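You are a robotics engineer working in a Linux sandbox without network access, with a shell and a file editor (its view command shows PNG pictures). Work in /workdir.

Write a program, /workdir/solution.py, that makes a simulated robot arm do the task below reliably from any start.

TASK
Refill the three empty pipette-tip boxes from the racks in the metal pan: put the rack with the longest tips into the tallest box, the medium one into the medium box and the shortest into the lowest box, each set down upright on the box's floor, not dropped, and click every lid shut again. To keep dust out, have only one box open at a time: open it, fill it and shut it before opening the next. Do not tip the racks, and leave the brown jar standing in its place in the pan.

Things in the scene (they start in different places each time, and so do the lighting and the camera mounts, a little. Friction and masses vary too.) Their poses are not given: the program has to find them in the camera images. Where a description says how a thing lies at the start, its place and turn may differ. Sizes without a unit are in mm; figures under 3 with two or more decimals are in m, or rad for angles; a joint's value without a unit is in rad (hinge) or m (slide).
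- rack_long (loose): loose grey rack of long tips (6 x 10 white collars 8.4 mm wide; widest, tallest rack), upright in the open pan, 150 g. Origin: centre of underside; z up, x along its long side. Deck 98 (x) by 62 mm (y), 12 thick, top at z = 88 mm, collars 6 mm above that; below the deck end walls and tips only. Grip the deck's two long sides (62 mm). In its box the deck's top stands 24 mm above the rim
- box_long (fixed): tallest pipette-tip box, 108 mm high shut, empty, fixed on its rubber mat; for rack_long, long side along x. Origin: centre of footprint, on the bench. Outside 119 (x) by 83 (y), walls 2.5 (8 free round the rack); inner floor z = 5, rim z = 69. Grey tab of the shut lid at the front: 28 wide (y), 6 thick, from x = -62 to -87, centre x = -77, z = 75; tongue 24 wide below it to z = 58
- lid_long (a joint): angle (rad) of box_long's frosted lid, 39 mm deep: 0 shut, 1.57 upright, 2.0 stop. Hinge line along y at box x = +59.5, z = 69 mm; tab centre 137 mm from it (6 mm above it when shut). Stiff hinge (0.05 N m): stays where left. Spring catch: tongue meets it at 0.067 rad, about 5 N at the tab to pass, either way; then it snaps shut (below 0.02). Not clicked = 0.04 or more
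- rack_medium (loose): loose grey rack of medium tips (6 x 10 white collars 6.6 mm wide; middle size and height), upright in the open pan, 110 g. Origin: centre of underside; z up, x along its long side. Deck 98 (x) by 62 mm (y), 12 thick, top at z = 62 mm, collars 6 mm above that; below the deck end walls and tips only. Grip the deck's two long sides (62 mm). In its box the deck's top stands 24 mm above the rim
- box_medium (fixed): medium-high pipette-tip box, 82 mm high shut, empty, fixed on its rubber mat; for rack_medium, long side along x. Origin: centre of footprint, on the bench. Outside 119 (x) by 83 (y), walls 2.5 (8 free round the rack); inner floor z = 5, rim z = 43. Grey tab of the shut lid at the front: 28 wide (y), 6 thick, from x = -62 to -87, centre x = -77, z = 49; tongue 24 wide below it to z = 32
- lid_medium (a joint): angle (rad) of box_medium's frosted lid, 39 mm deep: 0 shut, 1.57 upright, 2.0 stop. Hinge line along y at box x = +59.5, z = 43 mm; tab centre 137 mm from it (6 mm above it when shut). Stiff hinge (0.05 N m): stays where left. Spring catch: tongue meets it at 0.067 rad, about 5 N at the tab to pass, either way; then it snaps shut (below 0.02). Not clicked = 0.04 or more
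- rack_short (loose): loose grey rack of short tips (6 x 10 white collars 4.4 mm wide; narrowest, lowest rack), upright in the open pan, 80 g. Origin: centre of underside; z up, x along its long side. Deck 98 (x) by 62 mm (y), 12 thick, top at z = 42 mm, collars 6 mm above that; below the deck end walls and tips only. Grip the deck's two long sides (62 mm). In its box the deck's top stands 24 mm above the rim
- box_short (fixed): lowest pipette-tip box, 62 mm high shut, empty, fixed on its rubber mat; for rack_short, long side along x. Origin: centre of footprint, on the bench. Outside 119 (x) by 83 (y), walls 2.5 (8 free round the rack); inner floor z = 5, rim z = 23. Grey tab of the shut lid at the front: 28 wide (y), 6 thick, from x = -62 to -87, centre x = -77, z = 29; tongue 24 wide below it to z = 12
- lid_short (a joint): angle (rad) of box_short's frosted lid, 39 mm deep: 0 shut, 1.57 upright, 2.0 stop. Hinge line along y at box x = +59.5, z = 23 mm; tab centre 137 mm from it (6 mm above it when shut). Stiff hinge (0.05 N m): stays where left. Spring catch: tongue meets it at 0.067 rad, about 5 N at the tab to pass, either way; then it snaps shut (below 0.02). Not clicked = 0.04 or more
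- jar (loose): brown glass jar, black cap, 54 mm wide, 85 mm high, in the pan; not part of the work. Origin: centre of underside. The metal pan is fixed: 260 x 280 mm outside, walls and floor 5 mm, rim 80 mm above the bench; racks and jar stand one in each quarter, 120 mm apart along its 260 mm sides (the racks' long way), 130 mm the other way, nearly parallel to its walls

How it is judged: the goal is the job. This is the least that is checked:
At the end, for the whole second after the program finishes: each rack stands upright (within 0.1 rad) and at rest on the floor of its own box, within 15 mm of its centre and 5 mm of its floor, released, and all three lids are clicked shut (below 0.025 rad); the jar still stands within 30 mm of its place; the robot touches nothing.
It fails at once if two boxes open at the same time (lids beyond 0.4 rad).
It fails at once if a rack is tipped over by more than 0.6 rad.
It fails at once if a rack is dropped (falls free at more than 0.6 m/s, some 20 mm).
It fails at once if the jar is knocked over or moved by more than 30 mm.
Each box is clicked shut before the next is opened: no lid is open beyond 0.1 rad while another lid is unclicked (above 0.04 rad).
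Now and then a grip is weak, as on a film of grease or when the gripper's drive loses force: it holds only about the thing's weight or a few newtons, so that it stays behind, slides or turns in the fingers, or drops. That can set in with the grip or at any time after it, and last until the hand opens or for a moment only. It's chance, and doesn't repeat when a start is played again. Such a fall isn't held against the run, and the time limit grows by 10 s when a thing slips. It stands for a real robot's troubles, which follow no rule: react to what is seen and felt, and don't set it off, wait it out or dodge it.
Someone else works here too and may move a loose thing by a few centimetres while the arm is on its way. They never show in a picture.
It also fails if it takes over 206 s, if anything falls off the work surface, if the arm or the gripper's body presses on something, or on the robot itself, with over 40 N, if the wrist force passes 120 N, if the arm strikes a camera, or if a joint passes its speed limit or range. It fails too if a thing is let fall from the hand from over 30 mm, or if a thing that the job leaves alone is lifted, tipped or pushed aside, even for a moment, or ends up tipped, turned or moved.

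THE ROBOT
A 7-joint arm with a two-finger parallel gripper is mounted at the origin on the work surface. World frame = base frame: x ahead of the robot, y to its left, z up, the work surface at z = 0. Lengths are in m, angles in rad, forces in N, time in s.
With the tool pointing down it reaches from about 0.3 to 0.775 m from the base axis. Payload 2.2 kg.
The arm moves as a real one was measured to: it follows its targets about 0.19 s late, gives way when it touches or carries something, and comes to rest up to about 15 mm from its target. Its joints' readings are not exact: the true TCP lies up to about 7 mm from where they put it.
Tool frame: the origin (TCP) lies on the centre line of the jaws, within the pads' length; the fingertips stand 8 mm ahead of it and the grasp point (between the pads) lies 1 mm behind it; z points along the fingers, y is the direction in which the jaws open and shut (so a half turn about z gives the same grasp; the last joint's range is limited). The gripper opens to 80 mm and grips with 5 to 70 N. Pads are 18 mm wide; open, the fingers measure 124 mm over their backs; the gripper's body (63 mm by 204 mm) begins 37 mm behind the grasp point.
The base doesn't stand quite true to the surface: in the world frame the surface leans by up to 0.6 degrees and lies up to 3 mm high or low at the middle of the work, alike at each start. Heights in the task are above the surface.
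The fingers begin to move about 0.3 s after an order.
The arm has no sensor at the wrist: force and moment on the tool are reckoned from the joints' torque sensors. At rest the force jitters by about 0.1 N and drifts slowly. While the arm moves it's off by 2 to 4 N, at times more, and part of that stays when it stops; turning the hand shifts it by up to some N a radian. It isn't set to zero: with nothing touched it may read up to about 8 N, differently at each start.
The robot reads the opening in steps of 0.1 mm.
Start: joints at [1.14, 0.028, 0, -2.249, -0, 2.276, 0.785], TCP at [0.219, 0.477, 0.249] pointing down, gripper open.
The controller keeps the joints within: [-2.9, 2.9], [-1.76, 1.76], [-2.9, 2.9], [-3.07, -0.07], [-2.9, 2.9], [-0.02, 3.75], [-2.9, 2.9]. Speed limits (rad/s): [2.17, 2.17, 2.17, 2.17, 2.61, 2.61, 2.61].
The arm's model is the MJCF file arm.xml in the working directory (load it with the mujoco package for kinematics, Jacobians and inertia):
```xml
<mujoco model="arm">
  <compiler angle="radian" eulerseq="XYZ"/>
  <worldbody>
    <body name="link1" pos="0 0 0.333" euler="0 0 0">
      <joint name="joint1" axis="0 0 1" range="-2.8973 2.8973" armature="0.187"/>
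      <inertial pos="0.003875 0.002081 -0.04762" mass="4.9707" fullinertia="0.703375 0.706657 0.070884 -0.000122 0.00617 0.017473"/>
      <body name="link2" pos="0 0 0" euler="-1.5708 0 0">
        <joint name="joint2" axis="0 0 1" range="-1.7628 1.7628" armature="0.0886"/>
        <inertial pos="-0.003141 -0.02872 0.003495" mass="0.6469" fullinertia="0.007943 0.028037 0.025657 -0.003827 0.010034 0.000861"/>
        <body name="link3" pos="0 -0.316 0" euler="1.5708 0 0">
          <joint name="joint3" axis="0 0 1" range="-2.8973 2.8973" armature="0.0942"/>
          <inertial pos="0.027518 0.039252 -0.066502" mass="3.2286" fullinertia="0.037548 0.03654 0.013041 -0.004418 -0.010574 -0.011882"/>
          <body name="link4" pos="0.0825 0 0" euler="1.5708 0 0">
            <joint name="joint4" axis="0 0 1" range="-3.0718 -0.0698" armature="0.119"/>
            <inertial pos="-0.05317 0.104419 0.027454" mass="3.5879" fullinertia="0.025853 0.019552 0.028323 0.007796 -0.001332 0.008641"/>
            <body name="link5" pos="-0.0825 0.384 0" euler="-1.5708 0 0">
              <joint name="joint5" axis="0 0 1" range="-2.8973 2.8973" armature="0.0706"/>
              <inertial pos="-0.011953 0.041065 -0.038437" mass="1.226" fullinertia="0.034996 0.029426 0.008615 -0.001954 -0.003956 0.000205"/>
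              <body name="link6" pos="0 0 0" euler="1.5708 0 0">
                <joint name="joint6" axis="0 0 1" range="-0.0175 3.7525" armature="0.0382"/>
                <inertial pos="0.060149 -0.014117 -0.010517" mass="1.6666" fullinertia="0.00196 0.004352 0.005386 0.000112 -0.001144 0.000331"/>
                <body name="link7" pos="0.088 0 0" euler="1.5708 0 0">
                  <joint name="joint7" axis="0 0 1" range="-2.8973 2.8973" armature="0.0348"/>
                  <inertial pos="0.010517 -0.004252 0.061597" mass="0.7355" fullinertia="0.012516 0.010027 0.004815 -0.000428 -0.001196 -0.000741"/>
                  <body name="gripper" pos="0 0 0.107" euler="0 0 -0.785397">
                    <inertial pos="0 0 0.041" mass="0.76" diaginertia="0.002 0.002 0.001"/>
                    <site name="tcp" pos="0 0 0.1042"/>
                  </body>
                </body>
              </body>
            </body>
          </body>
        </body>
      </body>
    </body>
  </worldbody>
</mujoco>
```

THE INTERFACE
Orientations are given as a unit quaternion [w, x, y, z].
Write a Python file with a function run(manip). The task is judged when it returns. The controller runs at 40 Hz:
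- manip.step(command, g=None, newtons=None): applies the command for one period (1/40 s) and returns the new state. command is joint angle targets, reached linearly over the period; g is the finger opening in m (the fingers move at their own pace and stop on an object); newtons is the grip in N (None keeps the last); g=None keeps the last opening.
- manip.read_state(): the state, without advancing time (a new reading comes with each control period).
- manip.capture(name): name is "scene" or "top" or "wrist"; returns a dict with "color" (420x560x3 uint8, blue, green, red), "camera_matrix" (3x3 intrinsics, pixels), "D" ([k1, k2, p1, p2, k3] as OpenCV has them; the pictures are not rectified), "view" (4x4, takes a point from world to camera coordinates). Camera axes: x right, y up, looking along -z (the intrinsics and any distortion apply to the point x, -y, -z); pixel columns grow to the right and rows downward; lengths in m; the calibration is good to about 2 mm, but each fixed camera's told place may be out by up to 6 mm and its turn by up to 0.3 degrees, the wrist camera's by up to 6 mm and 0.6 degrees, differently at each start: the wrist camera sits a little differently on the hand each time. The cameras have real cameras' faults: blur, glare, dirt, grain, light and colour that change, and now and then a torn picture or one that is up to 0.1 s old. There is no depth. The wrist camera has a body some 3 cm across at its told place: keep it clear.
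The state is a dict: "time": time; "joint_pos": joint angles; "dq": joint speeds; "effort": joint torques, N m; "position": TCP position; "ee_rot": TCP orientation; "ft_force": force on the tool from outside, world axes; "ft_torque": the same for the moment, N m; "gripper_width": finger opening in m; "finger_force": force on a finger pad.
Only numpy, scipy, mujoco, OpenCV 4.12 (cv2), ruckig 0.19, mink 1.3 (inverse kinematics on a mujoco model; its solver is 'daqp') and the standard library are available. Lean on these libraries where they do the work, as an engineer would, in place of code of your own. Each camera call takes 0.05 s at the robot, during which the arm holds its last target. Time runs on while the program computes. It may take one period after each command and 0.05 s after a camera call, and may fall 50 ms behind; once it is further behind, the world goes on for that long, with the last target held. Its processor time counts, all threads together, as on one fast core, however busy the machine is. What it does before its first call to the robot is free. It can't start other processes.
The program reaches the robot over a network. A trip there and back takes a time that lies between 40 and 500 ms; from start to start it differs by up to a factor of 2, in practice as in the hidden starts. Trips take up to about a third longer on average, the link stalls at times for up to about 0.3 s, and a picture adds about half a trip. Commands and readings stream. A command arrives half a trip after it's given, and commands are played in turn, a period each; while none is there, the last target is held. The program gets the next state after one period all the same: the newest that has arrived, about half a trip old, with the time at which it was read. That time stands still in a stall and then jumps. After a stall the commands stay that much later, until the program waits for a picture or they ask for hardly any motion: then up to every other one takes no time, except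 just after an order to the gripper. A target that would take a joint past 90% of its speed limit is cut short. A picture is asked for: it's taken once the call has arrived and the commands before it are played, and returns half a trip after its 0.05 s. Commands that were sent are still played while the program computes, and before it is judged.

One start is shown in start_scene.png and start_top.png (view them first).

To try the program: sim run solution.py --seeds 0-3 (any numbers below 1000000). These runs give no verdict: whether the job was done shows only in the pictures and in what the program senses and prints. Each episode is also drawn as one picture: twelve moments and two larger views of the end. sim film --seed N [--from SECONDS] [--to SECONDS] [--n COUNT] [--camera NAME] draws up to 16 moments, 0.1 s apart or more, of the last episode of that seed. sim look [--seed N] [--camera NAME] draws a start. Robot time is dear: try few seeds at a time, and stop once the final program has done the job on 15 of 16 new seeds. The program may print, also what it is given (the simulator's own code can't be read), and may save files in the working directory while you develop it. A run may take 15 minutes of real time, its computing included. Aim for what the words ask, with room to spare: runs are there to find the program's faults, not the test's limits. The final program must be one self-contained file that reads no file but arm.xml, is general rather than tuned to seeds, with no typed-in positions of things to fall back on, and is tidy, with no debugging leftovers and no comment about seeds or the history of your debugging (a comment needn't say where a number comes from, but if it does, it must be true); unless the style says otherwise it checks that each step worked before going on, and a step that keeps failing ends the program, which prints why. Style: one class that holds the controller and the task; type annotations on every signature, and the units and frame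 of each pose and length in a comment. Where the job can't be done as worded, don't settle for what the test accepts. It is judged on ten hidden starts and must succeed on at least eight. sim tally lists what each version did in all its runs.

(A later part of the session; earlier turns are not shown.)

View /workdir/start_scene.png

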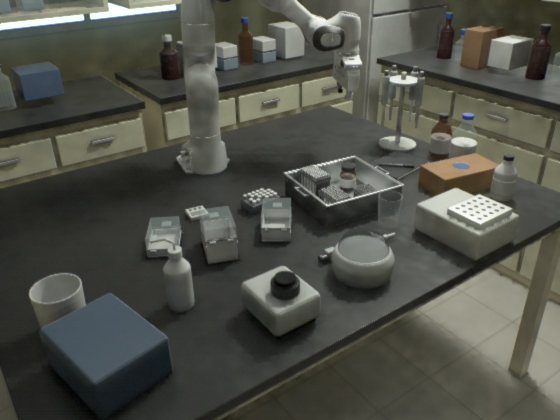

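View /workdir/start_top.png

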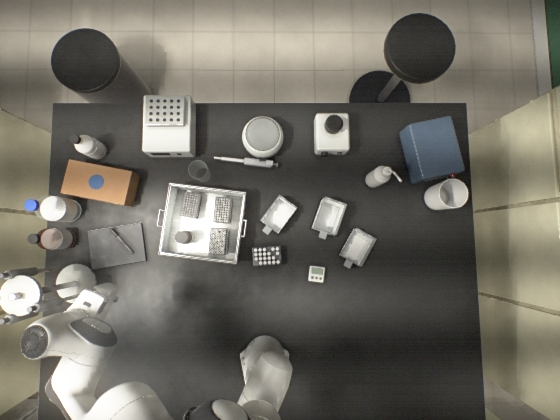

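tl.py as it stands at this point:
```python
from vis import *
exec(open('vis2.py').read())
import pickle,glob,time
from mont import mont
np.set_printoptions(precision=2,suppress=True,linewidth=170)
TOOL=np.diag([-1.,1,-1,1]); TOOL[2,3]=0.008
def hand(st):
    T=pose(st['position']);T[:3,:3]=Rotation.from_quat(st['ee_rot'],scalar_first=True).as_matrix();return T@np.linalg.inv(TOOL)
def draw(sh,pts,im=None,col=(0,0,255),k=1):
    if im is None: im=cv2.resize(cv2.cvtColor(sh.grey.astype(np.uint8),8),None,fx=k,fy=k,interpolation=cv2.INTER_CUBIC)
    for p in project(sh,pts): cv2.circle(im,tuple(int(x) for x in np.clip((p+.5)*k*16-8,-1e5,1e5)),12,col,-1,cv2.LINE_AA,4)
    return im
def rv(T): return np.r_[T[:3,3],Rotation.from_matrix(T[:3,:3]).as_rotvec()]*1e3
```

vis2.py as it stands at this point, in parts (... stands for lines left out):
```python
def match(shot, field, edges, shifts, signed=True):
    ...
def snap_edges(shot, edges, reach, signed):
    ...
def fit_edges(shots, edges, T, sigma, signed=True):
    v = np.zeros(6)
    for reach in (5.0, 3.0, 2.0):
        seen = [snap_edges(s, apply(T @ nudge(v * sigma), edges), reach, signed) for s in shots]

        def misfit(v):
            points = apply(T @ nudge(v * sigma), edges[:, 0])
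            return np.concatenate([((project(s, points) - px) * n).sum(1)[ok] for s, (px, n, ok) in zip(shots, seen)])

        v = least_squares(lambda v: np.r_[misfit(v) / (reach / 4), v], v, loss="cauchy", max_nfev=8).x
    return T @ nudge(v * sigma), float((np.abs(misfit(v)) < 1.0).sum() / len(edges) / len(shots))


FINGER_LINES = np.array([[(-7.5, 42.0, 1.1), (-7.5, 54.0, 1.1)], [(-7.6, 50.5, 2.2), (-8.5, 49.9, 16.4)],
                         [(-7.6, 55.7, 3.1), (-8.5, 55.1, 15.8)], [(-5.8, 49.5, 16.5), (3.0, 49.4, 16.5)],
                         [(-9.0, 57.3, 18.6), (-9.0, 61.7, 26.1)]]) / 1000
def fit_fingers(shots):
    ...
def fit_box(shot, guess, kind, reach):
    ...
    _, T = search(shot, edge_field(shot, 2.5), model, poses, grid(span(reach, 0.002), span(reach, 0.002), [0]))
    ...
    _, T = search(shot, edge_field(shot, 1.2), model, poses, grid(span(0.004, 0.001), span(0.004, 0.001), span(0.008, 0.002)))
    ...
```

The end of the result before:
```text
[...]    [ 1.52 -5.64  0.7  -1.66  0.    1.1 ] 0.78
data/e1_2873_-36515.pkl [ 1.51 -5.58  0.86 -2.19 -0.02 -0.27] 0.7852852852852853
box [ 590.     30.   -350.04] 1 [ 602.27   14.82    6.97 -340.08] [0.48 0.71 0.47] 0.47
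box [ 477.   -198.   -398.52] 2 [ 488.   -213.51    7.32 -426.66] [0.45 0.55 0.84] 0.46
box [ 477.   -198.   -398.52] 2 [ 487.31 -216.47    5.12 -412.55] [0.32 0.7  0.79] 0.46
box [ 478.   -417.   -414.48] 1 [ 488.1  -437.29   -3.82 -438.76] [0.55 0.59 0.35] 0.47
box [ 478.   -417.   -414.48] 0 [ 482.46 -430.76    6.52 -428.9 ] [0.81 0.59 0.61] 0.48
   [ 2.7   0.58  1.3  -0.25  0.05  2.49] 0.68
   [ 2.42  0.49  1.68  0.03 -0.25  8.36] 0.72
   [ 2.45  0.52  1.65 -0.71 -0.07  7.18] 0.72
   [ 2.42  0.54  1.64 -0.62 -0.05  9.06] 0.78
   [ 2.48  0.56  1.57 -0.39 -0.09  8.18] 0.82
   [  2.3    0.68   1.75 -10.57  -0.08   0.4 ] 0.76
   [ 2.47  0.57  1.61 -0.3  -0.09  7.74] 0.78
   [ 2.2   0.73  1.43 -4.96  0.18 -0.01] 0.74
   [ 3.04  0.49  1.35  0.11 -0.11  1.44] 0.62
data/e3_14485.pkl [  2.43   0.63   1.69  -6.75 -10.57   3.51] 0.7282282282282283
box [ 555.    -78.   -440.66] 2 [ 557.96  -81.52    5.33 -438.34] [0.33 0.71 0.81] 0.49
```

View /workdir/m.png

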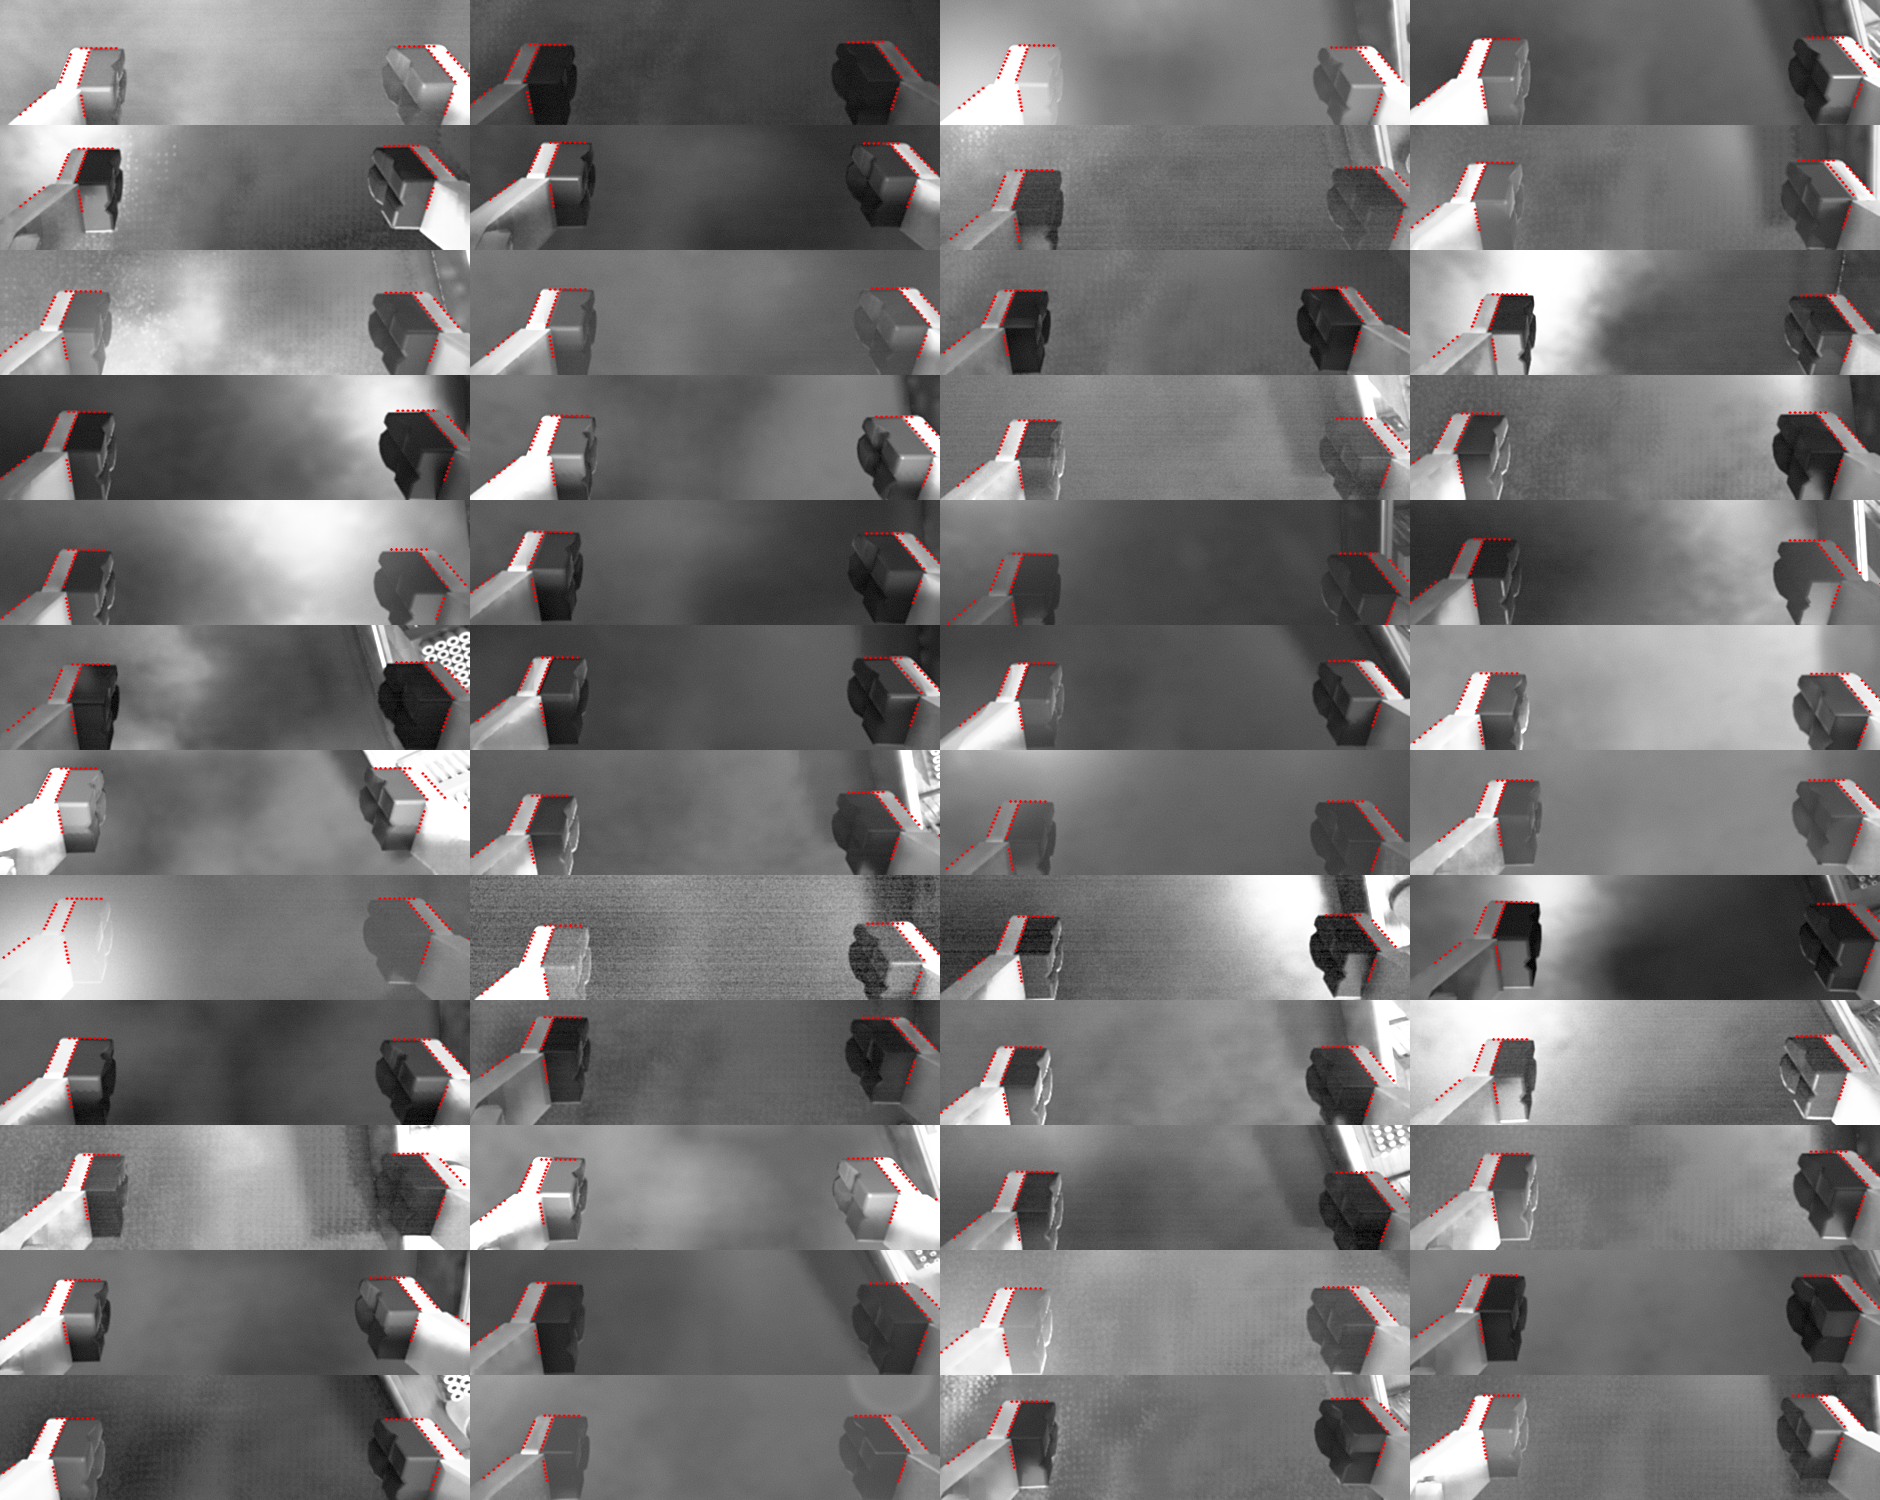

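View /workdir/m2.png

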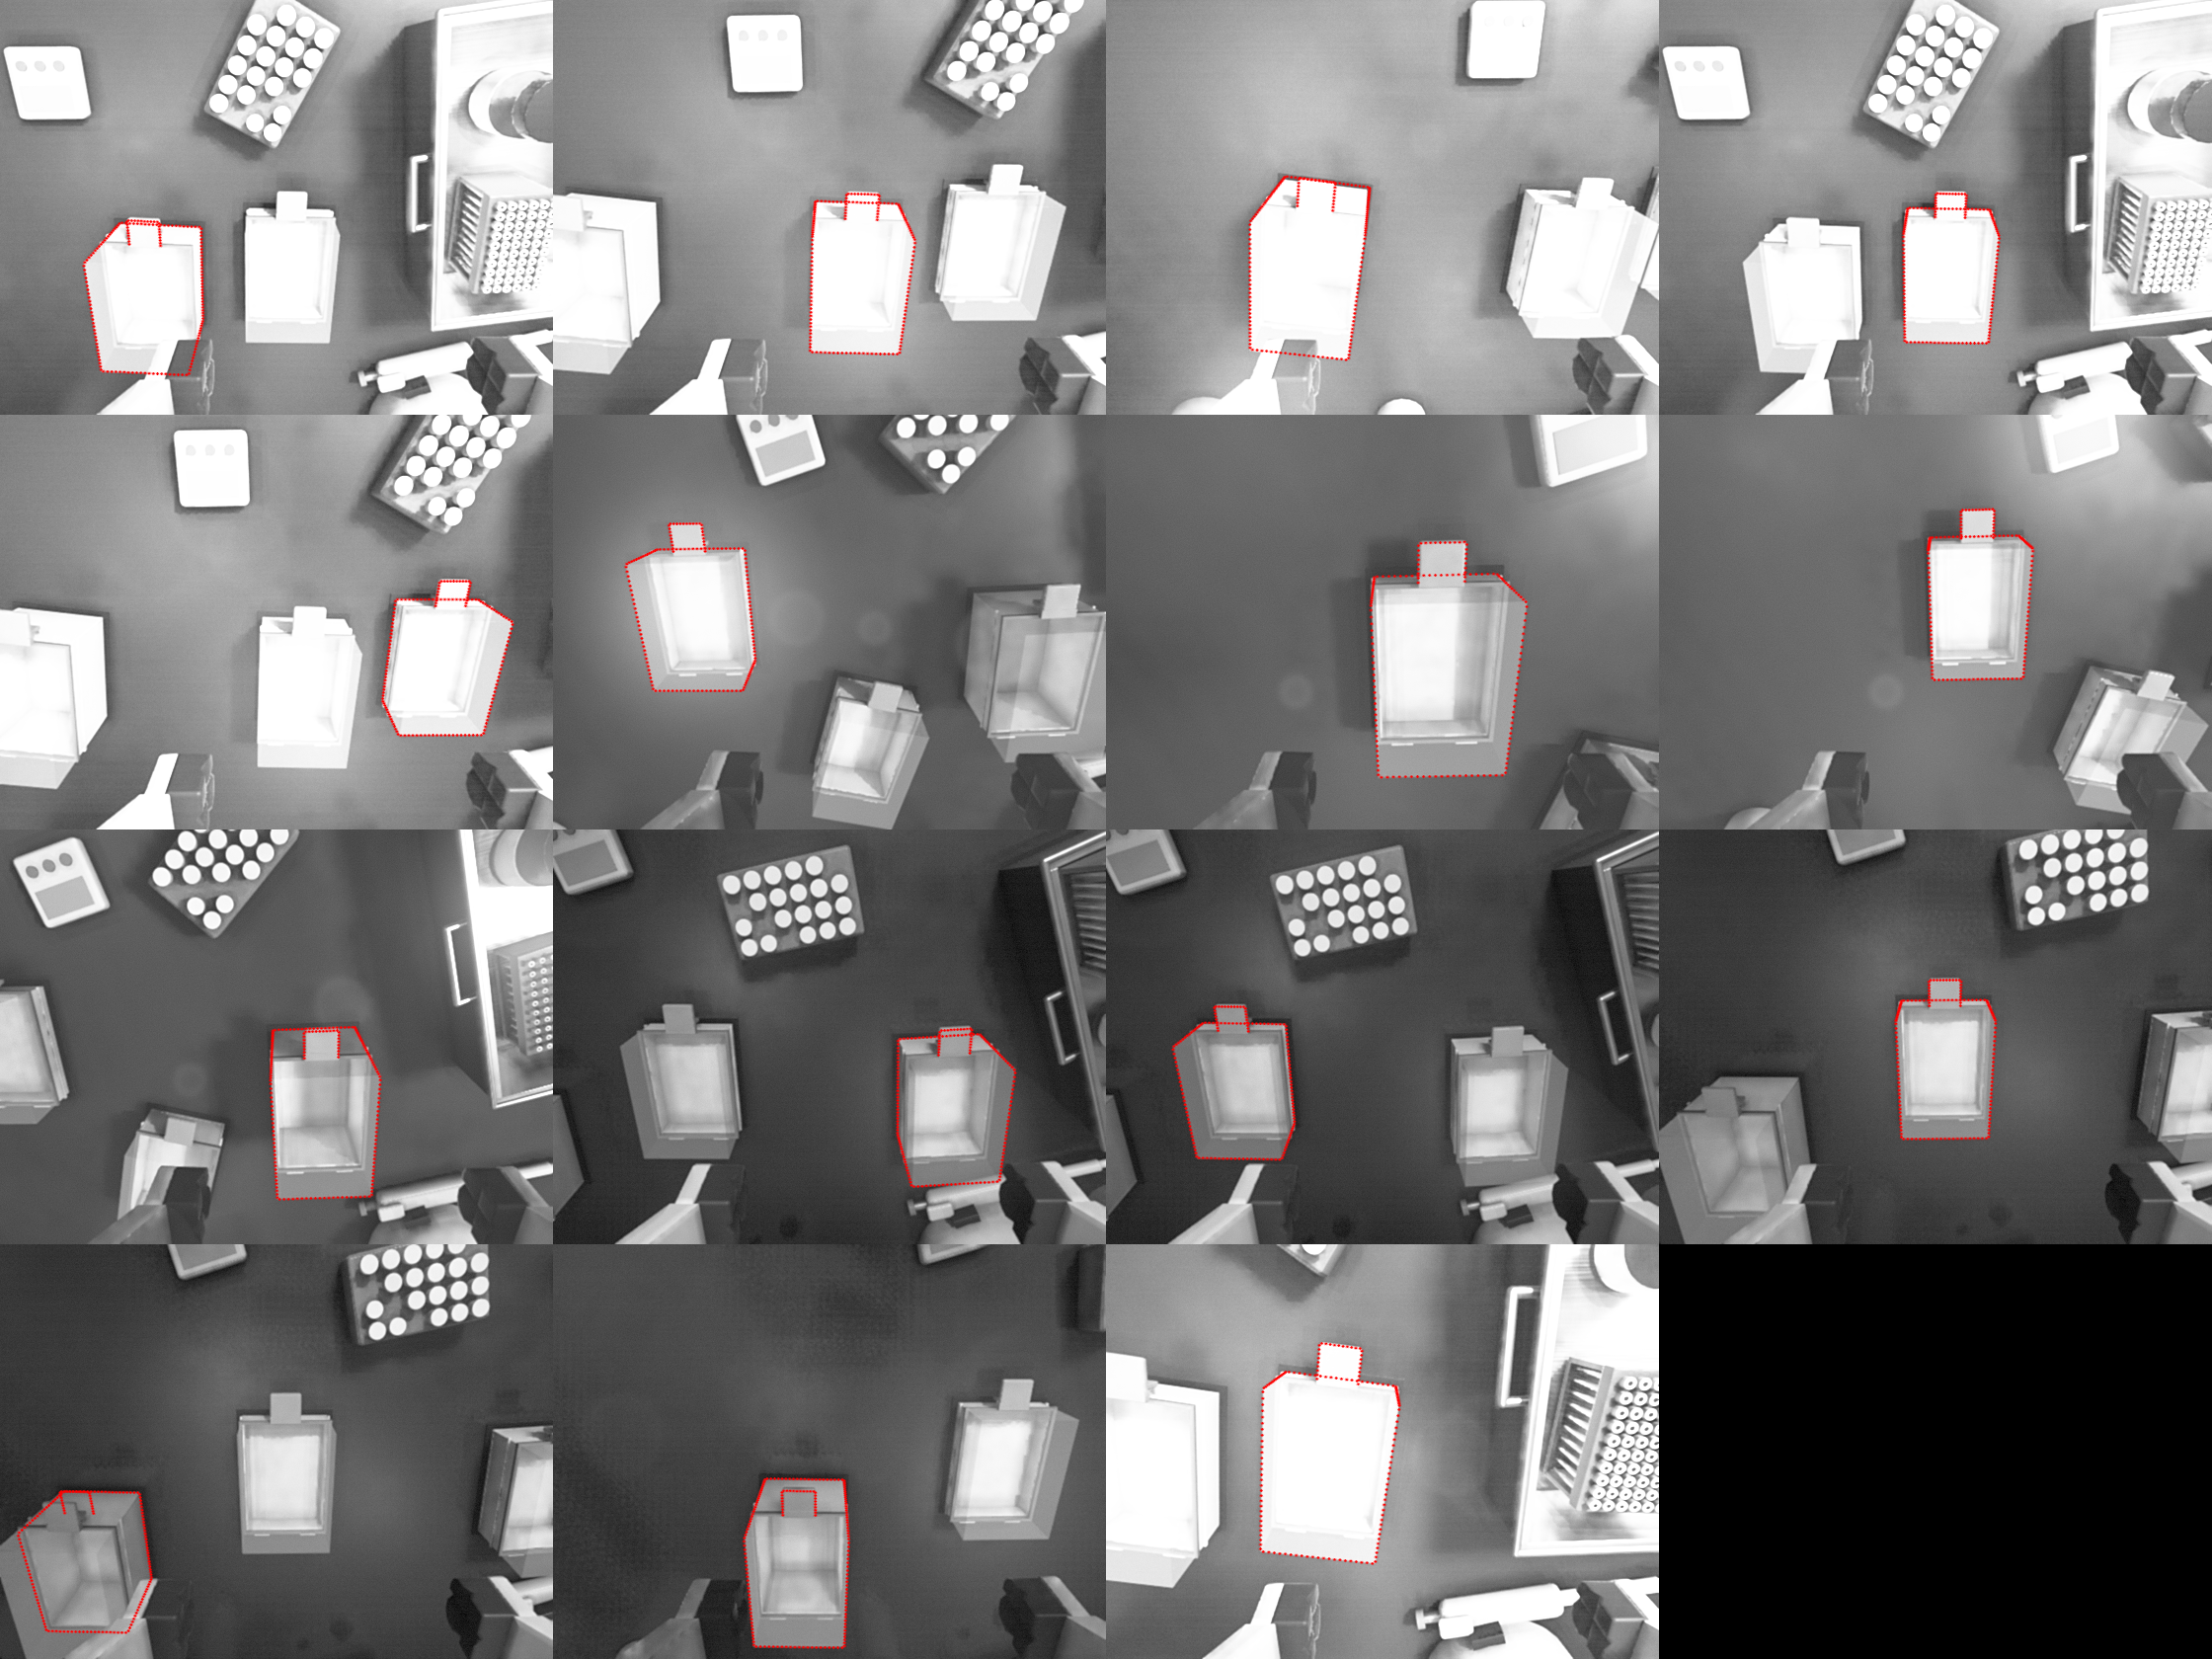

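```bash
cd /workdir; python - <<'E'
s=open('vis2.py').read()
s=s.replace('''        v = least_squares(lambda v: np.r_[misfit(v) / (reach / 4), v], v, loss="cauchy", max_nfev=8).x''','''        v = robust_fit(misfit, v, reach / 4)''')
s='''def robust_fit(misfit, v, scale):
    def residuals(v):
        r = misfit(v) / scale
        return np.r_[np.sign(r) * np.sqrt(np.log1p(r * r)), v]

    return least_squares(residuals, v, method="lm", max_nfev=80).x


'''+s+'''

PITCH = 0.009
COLLARS = grid(np.arange(-4.5, 5) * PITCH, np.arange(-2.5, 3) * PITCH, [0.0])
AROUND = np.array([p for p in grid(np.arange(-5.5, 6) * PITCH, np.arange(-3.5, 4) * PITCH, [0.0])
                   if abs(p[0]) > 5 * PITCH or abs(p[1]) > 3 * PITCH])


def collar_map(shot, top, kind, half, cell):
    """Likeness to one collar of every point in the xy plane of `top`."""
    xs, ys = span(half[0], cell), span(half[1], cell)
    px = project(shot, apply(top, grid(xs, ys, [0.0]))).reshape(len(xs), len(ys), 2)
    flat = sample(shot.grey, px)
    n = int(round(0.0045 / cell))
    r = np.hypot(*grid(*[(np.arange(-4 * n - 2, 4 * n + 2) + 0.5) * cell / 4] * 2).T).reshape(8 * n + 4, -1)
    ring = ((r < kind.collar / 2) & (r > kind.collar * 0.25)).astype(np.float32)
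    pixel = np.linalg.norm(top[:3, 3] - shot.camera[:3, 3]) / shot.matrix[0, 0]
    ring = cv2.GaussianBlur(ring, (0, 0), 4 * 0.9 * pixel / cell)
    ring = cv2.resize(ring, (2 * n + 1,) * 2, interpolation=cv2.INTER_AREA)
    ring -= ring.mean()
    spread = cv2.blur(flat * flat, ring.shape) - cv2.blur(flat, ring.shape) ** 2
    like = cv2.filter2D(flat, -1, ring) / (np.linalg.norm(ring) * (2 * n + 1) * np.sqrt(np.maximum(spread, 0) + 16))
    visible = ((px > 0) & (px < np.array(shot.grey.shape[::-1]) - 1)).all(-1).astype(np.uint8)
    return like * cv2.erode(visible, np.ones(ring.shape))


def search_rack(shot, top, kind, reach, turn):
    cell = 0.001
    like = np.maximum(collar_map(shot, top, kind, (reach + 0.06,) * 2, cell), 0) ** 2
    like = cv2.GaussianBlur(like, (0, 0), 0.7)
    mid, n = len(like) // 2, int(round(reach / cell))
    best = (-1.0, top)
    for a in span(turn, 0.04):
        score = np.zeros((2 * n + 1,) * 2, np.float32)
        for points, weight in ((COLLARS, 1.0), (AROUND, -0.5)):
            total = np.zeros_like(score)
            for i, j in np.rint(apply(pose((0, 0, 0), a), points)[:, :2] / cell).astype(int) + mid - n:
                total += like[i:i + 2 * n + 1, j:j + 2 * n + 1]
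            score += weight * total
        _, peak, _, (j, i) = cv2.minMaxLoc(score)
        if peak / 60 > best[0]:
            best = (peak / 60, top @ pose(((i - n) * cell, (j - n) * cell, 0), a))
    return best


def fit_rack(shot, top, kind, sigma):
    cell, half = 0.00045, (0.0495, 0.0315)
    v = np.zeros(6)
    for reach in (7, 4, 3):
        T = top @ nudge(v * sigma)
        like = collar_map(shot, T, kind, half, cell)
        index = np.rint((COLLARS[:, :2] + half) / cell).astype(int)
        steps = grid(*[np.arange(-reach, reach + 1)] * 2)
        near = like[tuple((index[:, None] + steps).T)].T
        i, j = (index + steps[near.argmax(1)]).T
        good = like[i, j] > 0.45
        if good.sum() < 8:
            return top, 0, 0.0
        fine = [0.5 * (a - c) / np.minimum(a - 2 * like[i, j] + c, -1e-3)
                for a, c in ((like[i - 1, j], like[i + 1, j]), (like[i, j - 1], like[i, j + 1]))]
        found = np.c_[(np.c_[i, j] + np.clip(np.transpose(fine), -0.5, 0.5)) * cell - half, np.zeros(60)]
        px = project(shot, apply(T, found[good]))

        def misfit(v):
            return (project(shot, apply(top @ nudge(v * sigma), COLLARS[good])) - px).ravel()

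        v = robust_fit(misfit, v, reach / 6)
    close = np.abs(misfit(v)).reshape(-1, 2).max(1) < 1.2
    return top @ nudge(v * sigma), int(close.sum()), float(like[i, j][good].mean())
'''
open('vis2.py','w').write(s)
E
cat > t_r.py <<'E'
from tl import *
p=pickle.load(open(glob.glob('data/e3_*')[0],'rb'))[1][2]
C=np.linalg.inv(hand(p['st']))@np.linalg.inv(p['view'])
ims=[];z=[]
for f in sorted(glob.glob('data/e[123]*pkl')):
    P=pickle.load(open(f,'rb'))[1]; W=[x for x in P if x['name']=='wrist' and x['st']['gripper_width']>.079]
    F,q=fit_fingers([make_shot(x)._replace(camera=C) for x in W[:5]]);print(f,rv(F),q)
    fix=np.linalg.inv(C)@np.linalg.inv(F)@C
    top=make_shot(P[0]);_,pan=survey_pan(top)
    for x in W[1:7 if 'e3' in f else 3]:
        sh=make_shot(x);sh=sh._replace(camera=sh.camera@fix);im=None
        for k,col in zip(KINDS,[(0,0,255),(0,200,0),(255,0,0)]):
            t=time.process_time();s,T=search_rack(sh,pan@pose((0,0,.011+k.deck)),k,.11,.3);t1=time.process_time()
            U,n,l=fit_rack(sh,T,k,np.array([5,5,10,0,0,50])*1e-3);V,n2,_=fit_rack(sh,T,k,np.array([5,5,10,100,100,50])*1e-3)
            print(k.name,round(s,2),rv(U)[[0,1,2,5]]-(0,0,11+k.deck*1e3,0),n,round(l,2),rv(V)[2:5]-(11+k.deck*1e3,0,0),n2,rv(np.linalg.inv(pan)@U)[[0,1,5]],round(t1-t,2),round(time.process_time()-t1,2))
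            im=draw(sh,apply(U,COLLARS),im,col)
        ims.append(im);print()
    if 'e1_2872' in f:
        sh=make_shot(W[7]);sh=sh._replace(camera=sh.camera@fix);T,_=fit_box(sh,pose((.397,-.327,0),-.39),KINDS[2],.01);z.append(draw(sh,apply(T,box_edges(sh,T,KINDS[2],.004)[:,0]),k=4)[450:1550,1000:1800])
    if 'e1_2873' in f:
        sh=make_shot(W[6]);sh=sh._replace(camera=sh.camera@fix);T,_=fit_box(sh,pose((.487,-.216,0),-.41),KINDS[2],.01);z.append(draw(sh,apply(T,box_edges(sh,T,KINDS[2],.004)[:,0]),k=4)[580:1680,800:1600])
mont(ims,4);mont(z,2,'m2.png')
E
OMP_NUM_THREADS=1 python t_r.py
```

View /workdir/m.png

View /workdir/m2.png

```text
data/e1_2871_-58027.pkl [ 2.39  0.67  1.47 -4.22  0.24  3.76] 0.681081081081081
long 0.25 [ 500.63  274.73    6.92 -233.8 ] 54 0.73 [  3.89  -4.97 -31.97] 54 [-63.97  56.17  26.2 ] 0.08 0.18
medium 0.23 [ 621.23  250.05   -5.26 -322.3 ] 54 0.72 [ -8.53   1.92 -20.94] 54 [ 58.93  63.33 -62.3 ] 0.05 0.16
short 0.24 [ 622.79  250.45   13.   -322.04] 54 0.69 [  8.74  -0.51 -30.01] 54 [ 60.33  64.11 -62.04] 0.05 0.16

long 0.09 [ 481.84  281.65    4.12 -229.19] 22 0.67 [  3.35  -2.79 -29.55] 22 [-83.9   58.03  30.81] 0.05 0.16
medium 0.04 [ 474.41  246.34    0.   -220.  ] 0 0.0 [0. 0. 0.] 0 [-82.  22.  40.] 0.05 0.03
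short 0.06 [ 491.45  298.72    0.   -260.  ] 0 0.0 [0. 0. 0.] 0 [-79.  77.   0.] 0.06 0.09

data/e1_2872_-69304.pkl [ 4.19 -0.94 -0.61  5.6  -0.47 -4.04] 0.8081081081081081
long 0.28 [ 538.4   308.93    7.71 -156.92] 54 0.92 [  5.15   0.69 -25.81] 54 [ 44.01  69.42 -61.92] 0.06 0.15
medium 0.42 [ 431.36  319.      3.89 -141.84] 60 0.93 [  2.6   10.36 -22.88] 60 [-63.5   69.29 -46.84] 0.05 0.14
short 0.45 [533.16 179.78   7.71 -72.34] 58 0.88 [  4.91   4.79 -23.84] 58 [ 51.05 -59.65  22.66] 0.05 0.14

long 0.02 [ 410.87  288.52   -0.   -135.  ] 0 0.0 [-0.  0.  0.] 0 [-81.  37. -40.] 0.05 0.03
medium 0.29 [ 427.62  311.65    3.31 -132.86] 46 0.91 [  1.85   2.33 -26.91] 47 [-66.52  61.62 -37.86] 0.05 0.15
short 0.27 [530.64 181.62   6.72 -71.1 ] 42 0.83 [  4.81   2.77 -26.93] 42 [ 48.36 -58.05  23.9 ] 0.05 0.16

data/e1_2873_-36515.pkl [ 1.53 -5.58  0.83 -0.95  0.09  0.37] 0.7864864864864864
long 0.31 [480.71 211.82   6.83  -1.4 ] 60 0.9 [  4.07  -3.73 -29.24] 60 [-56.14 -69.99 -41.4 ] 0.05 0.14
medium 0.27 [480.26 344.86   5.71  27.73] 60 0.89 [  3.49  -3.3  -28.1 ] 60 [-51.26  62.96 -12.27] 0.05 0.14
short 0.37 [599.3  336.45  10.83  14.61] 60 0.82 [  6.75   1.47 -34.35] 60 [ 67.34  49.8  -25.39] 0.05 0.16

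long 0.18 [478.08 213.58   5.34   1.62] 48 0.88 [  3.74  -2.91 -27.68] 48 [-58.69 -68.12 -38.38] 0.05 0.16
medium 0.09 [468.01 327.73   5.67  28.35] 23 0.78 [  2.92  -4.35 -26.74] 23 [-64.19  46.33 -11.65] 0.05 0.15
short 0.06 [457.59 319.82   7.97  18.32] 4 0.53 [ 9.   26.   11.62] 5 [-74.91  38.84 -21.68] 0.05 0.18

data/e2_6566.pkl [-4.37 -0.24 -3.54  3.46  0.76 -3.53] 0.7081081081081081
long 0.24 [611.26 192.94  10.66 -99.16] 60 0.88 [  6.91  -4.01 -27.84] 60 [ 64.26 -66.11 -84.16] 0.05 0.14
medium 0.32 [613.55 327.29   9.53 -61.18] 60 0.88 [  6.34  -0.15 -26.73] 60 [ 64.54  68.27 -46.18] 0.05 0.14
short 0.51 [492.26 194.99   5.18  27.03] 60 0.9 [  3.71   2.7  -22.1 ] 60 [-54.75 -65.84  42.03] 0.05 0.13

long 0.22 [ 611.57  194.23   11.93 -101.74] 60 0.86 [  7.9   -0.62 -28.86] 60 [ 64.55 -64.81 -86.74] 0.05 0.14
medium 0.31 [613.41 328.48  11.93 -63.4 ] 60 0.88 [  8.22   4.32 -27.66] 60 [ 64.38  69.46 -48.4 ] 0.05 0.14
short 0.53 [492.49 196.35   6.36  25.07] 60 0.92 [  4.75   5.55 -22.38] 60 [-54.55 -64.48  40.07] 0.05 0.13

data/e3_14485.pkl [ 2.39  0.6   1.61 -3.09 -0.44  4.41] 0.7378378378378379
long 0.4 [ 510.21  274.13    3.15 -237.  ] 60 0.87 [  2.4   -1.24 -27.08] 60 [-54.55  58.06  23.  ] 0.05 0.13
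medium 0.22 [ 590.42  123.4     9.31 -361.9 ] 60 0.75 [  6.3   -6.44 -27.18] 60 [  61.72  -66.98 -101.9 ] 0.05 0.14
short 0.4 [ 625.8   251.94    7.41 -325.5 ] 60 0.83 [  5.44   0.08 -21.71] 60 [ 62.86  66.33 -65.5 ] 0.05 0.13

long 0.15 [ 510.41  245.74    4.51 -224.82] 24 0.81 [  2.8   -2.09 -22.75] 25 [-47.06  30.67  35.18] 0.05 0.16
medium 0.17 [ 572.78  129.73    7.23 -353.65] 41 0.85 [  5.81  -3.73 -24.54] 41 [ 43.04 -65.4  -93.65] 0.05 0.15
short 0.16 [ 620.23  243.46    8.05 -311.99] 32 0.64 [  5.48  -0.17 -21.83] 31 [ 59.66  56.7  -51.99] 0.05 0.2

long 0.19 [ 506.68  276.66    5.3  -240.78] 60 0.76 [  3.58  -2.99 -27.46] 60 [-58.61  59.59  19.22] 0.05 0.15
medium 0.13 [ 555.44  137.67    6.83 -364.87] 29 0.83 [  4.66  -2.33 -33.48] 30 [  24.24  -62.19 -104.87] 0.05 0.17
short 0.23 [ 622.88  254.79    8.21 -326.44] 42 0.79 [  7.35   3.01 -21.47] 40 [ 59.31  68.33 -66.44] 0.05 0.15

long 0.26 [ 516.86  274.54    2.35 -242.57] 42 0.88 [  2.12  -4.31 -27.41] 42 [-48.23  60.16  17.43] 0.05 0.14
medium 0.13 [ 597.25  123.37    7.97 -369.59] 45 0.76 [  5.69  -4.9  -28.38] 47 [  68.33  -65.26 -109.59] 0.05 0.16
short 0.29 [ 623.95  254.87    7.1  -330.14] 60 0.75 [  5.02  -4.12 -28.71] 60 [ 60.32  68.69 -70.14] 0.05 0.15

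long 0.2 [ 533.64  270.85    2.37 -241.74] 36 0.89 [  2.53  -2.37 -29.52] 36 [-31.06  60.91  18.26] 0.05 0.14
medium 0.07 [ 614.01  146.95    8.46 -371.47] 20 0.83 [  5.46  -3.73 -29.56] 20 [  78.46  -38.17 -111.47] 0.05 0.15
short 0.21 [ 623.14  255.53    6.95 -329.44] 60 0.73 [  4.9   -4.77 -28.55] 60 [ 59.36  69.12 -69.44] 0.05 0.16

long 0.02 [ 579.48  135.61   -0.   -340.  ] 0 0.0 [-0.  0.  0.] 0 [ 48. -58. -80.] 0.05 0.09
medium 0.17 [ 590.49  124.33    5.9  -356.83] 60 0.77 [  4.07  -5.86 -30.56] 60 [ 61.54 -66.07 -96.83] 0.05 0.16
short 0.23 [ 617.07  256.22    4.43 -317.91] 48 0.8 [  3.06  -5.61 -25.56] 47 [ 53.33  68.22 -57.91] 0.05 0.15
```

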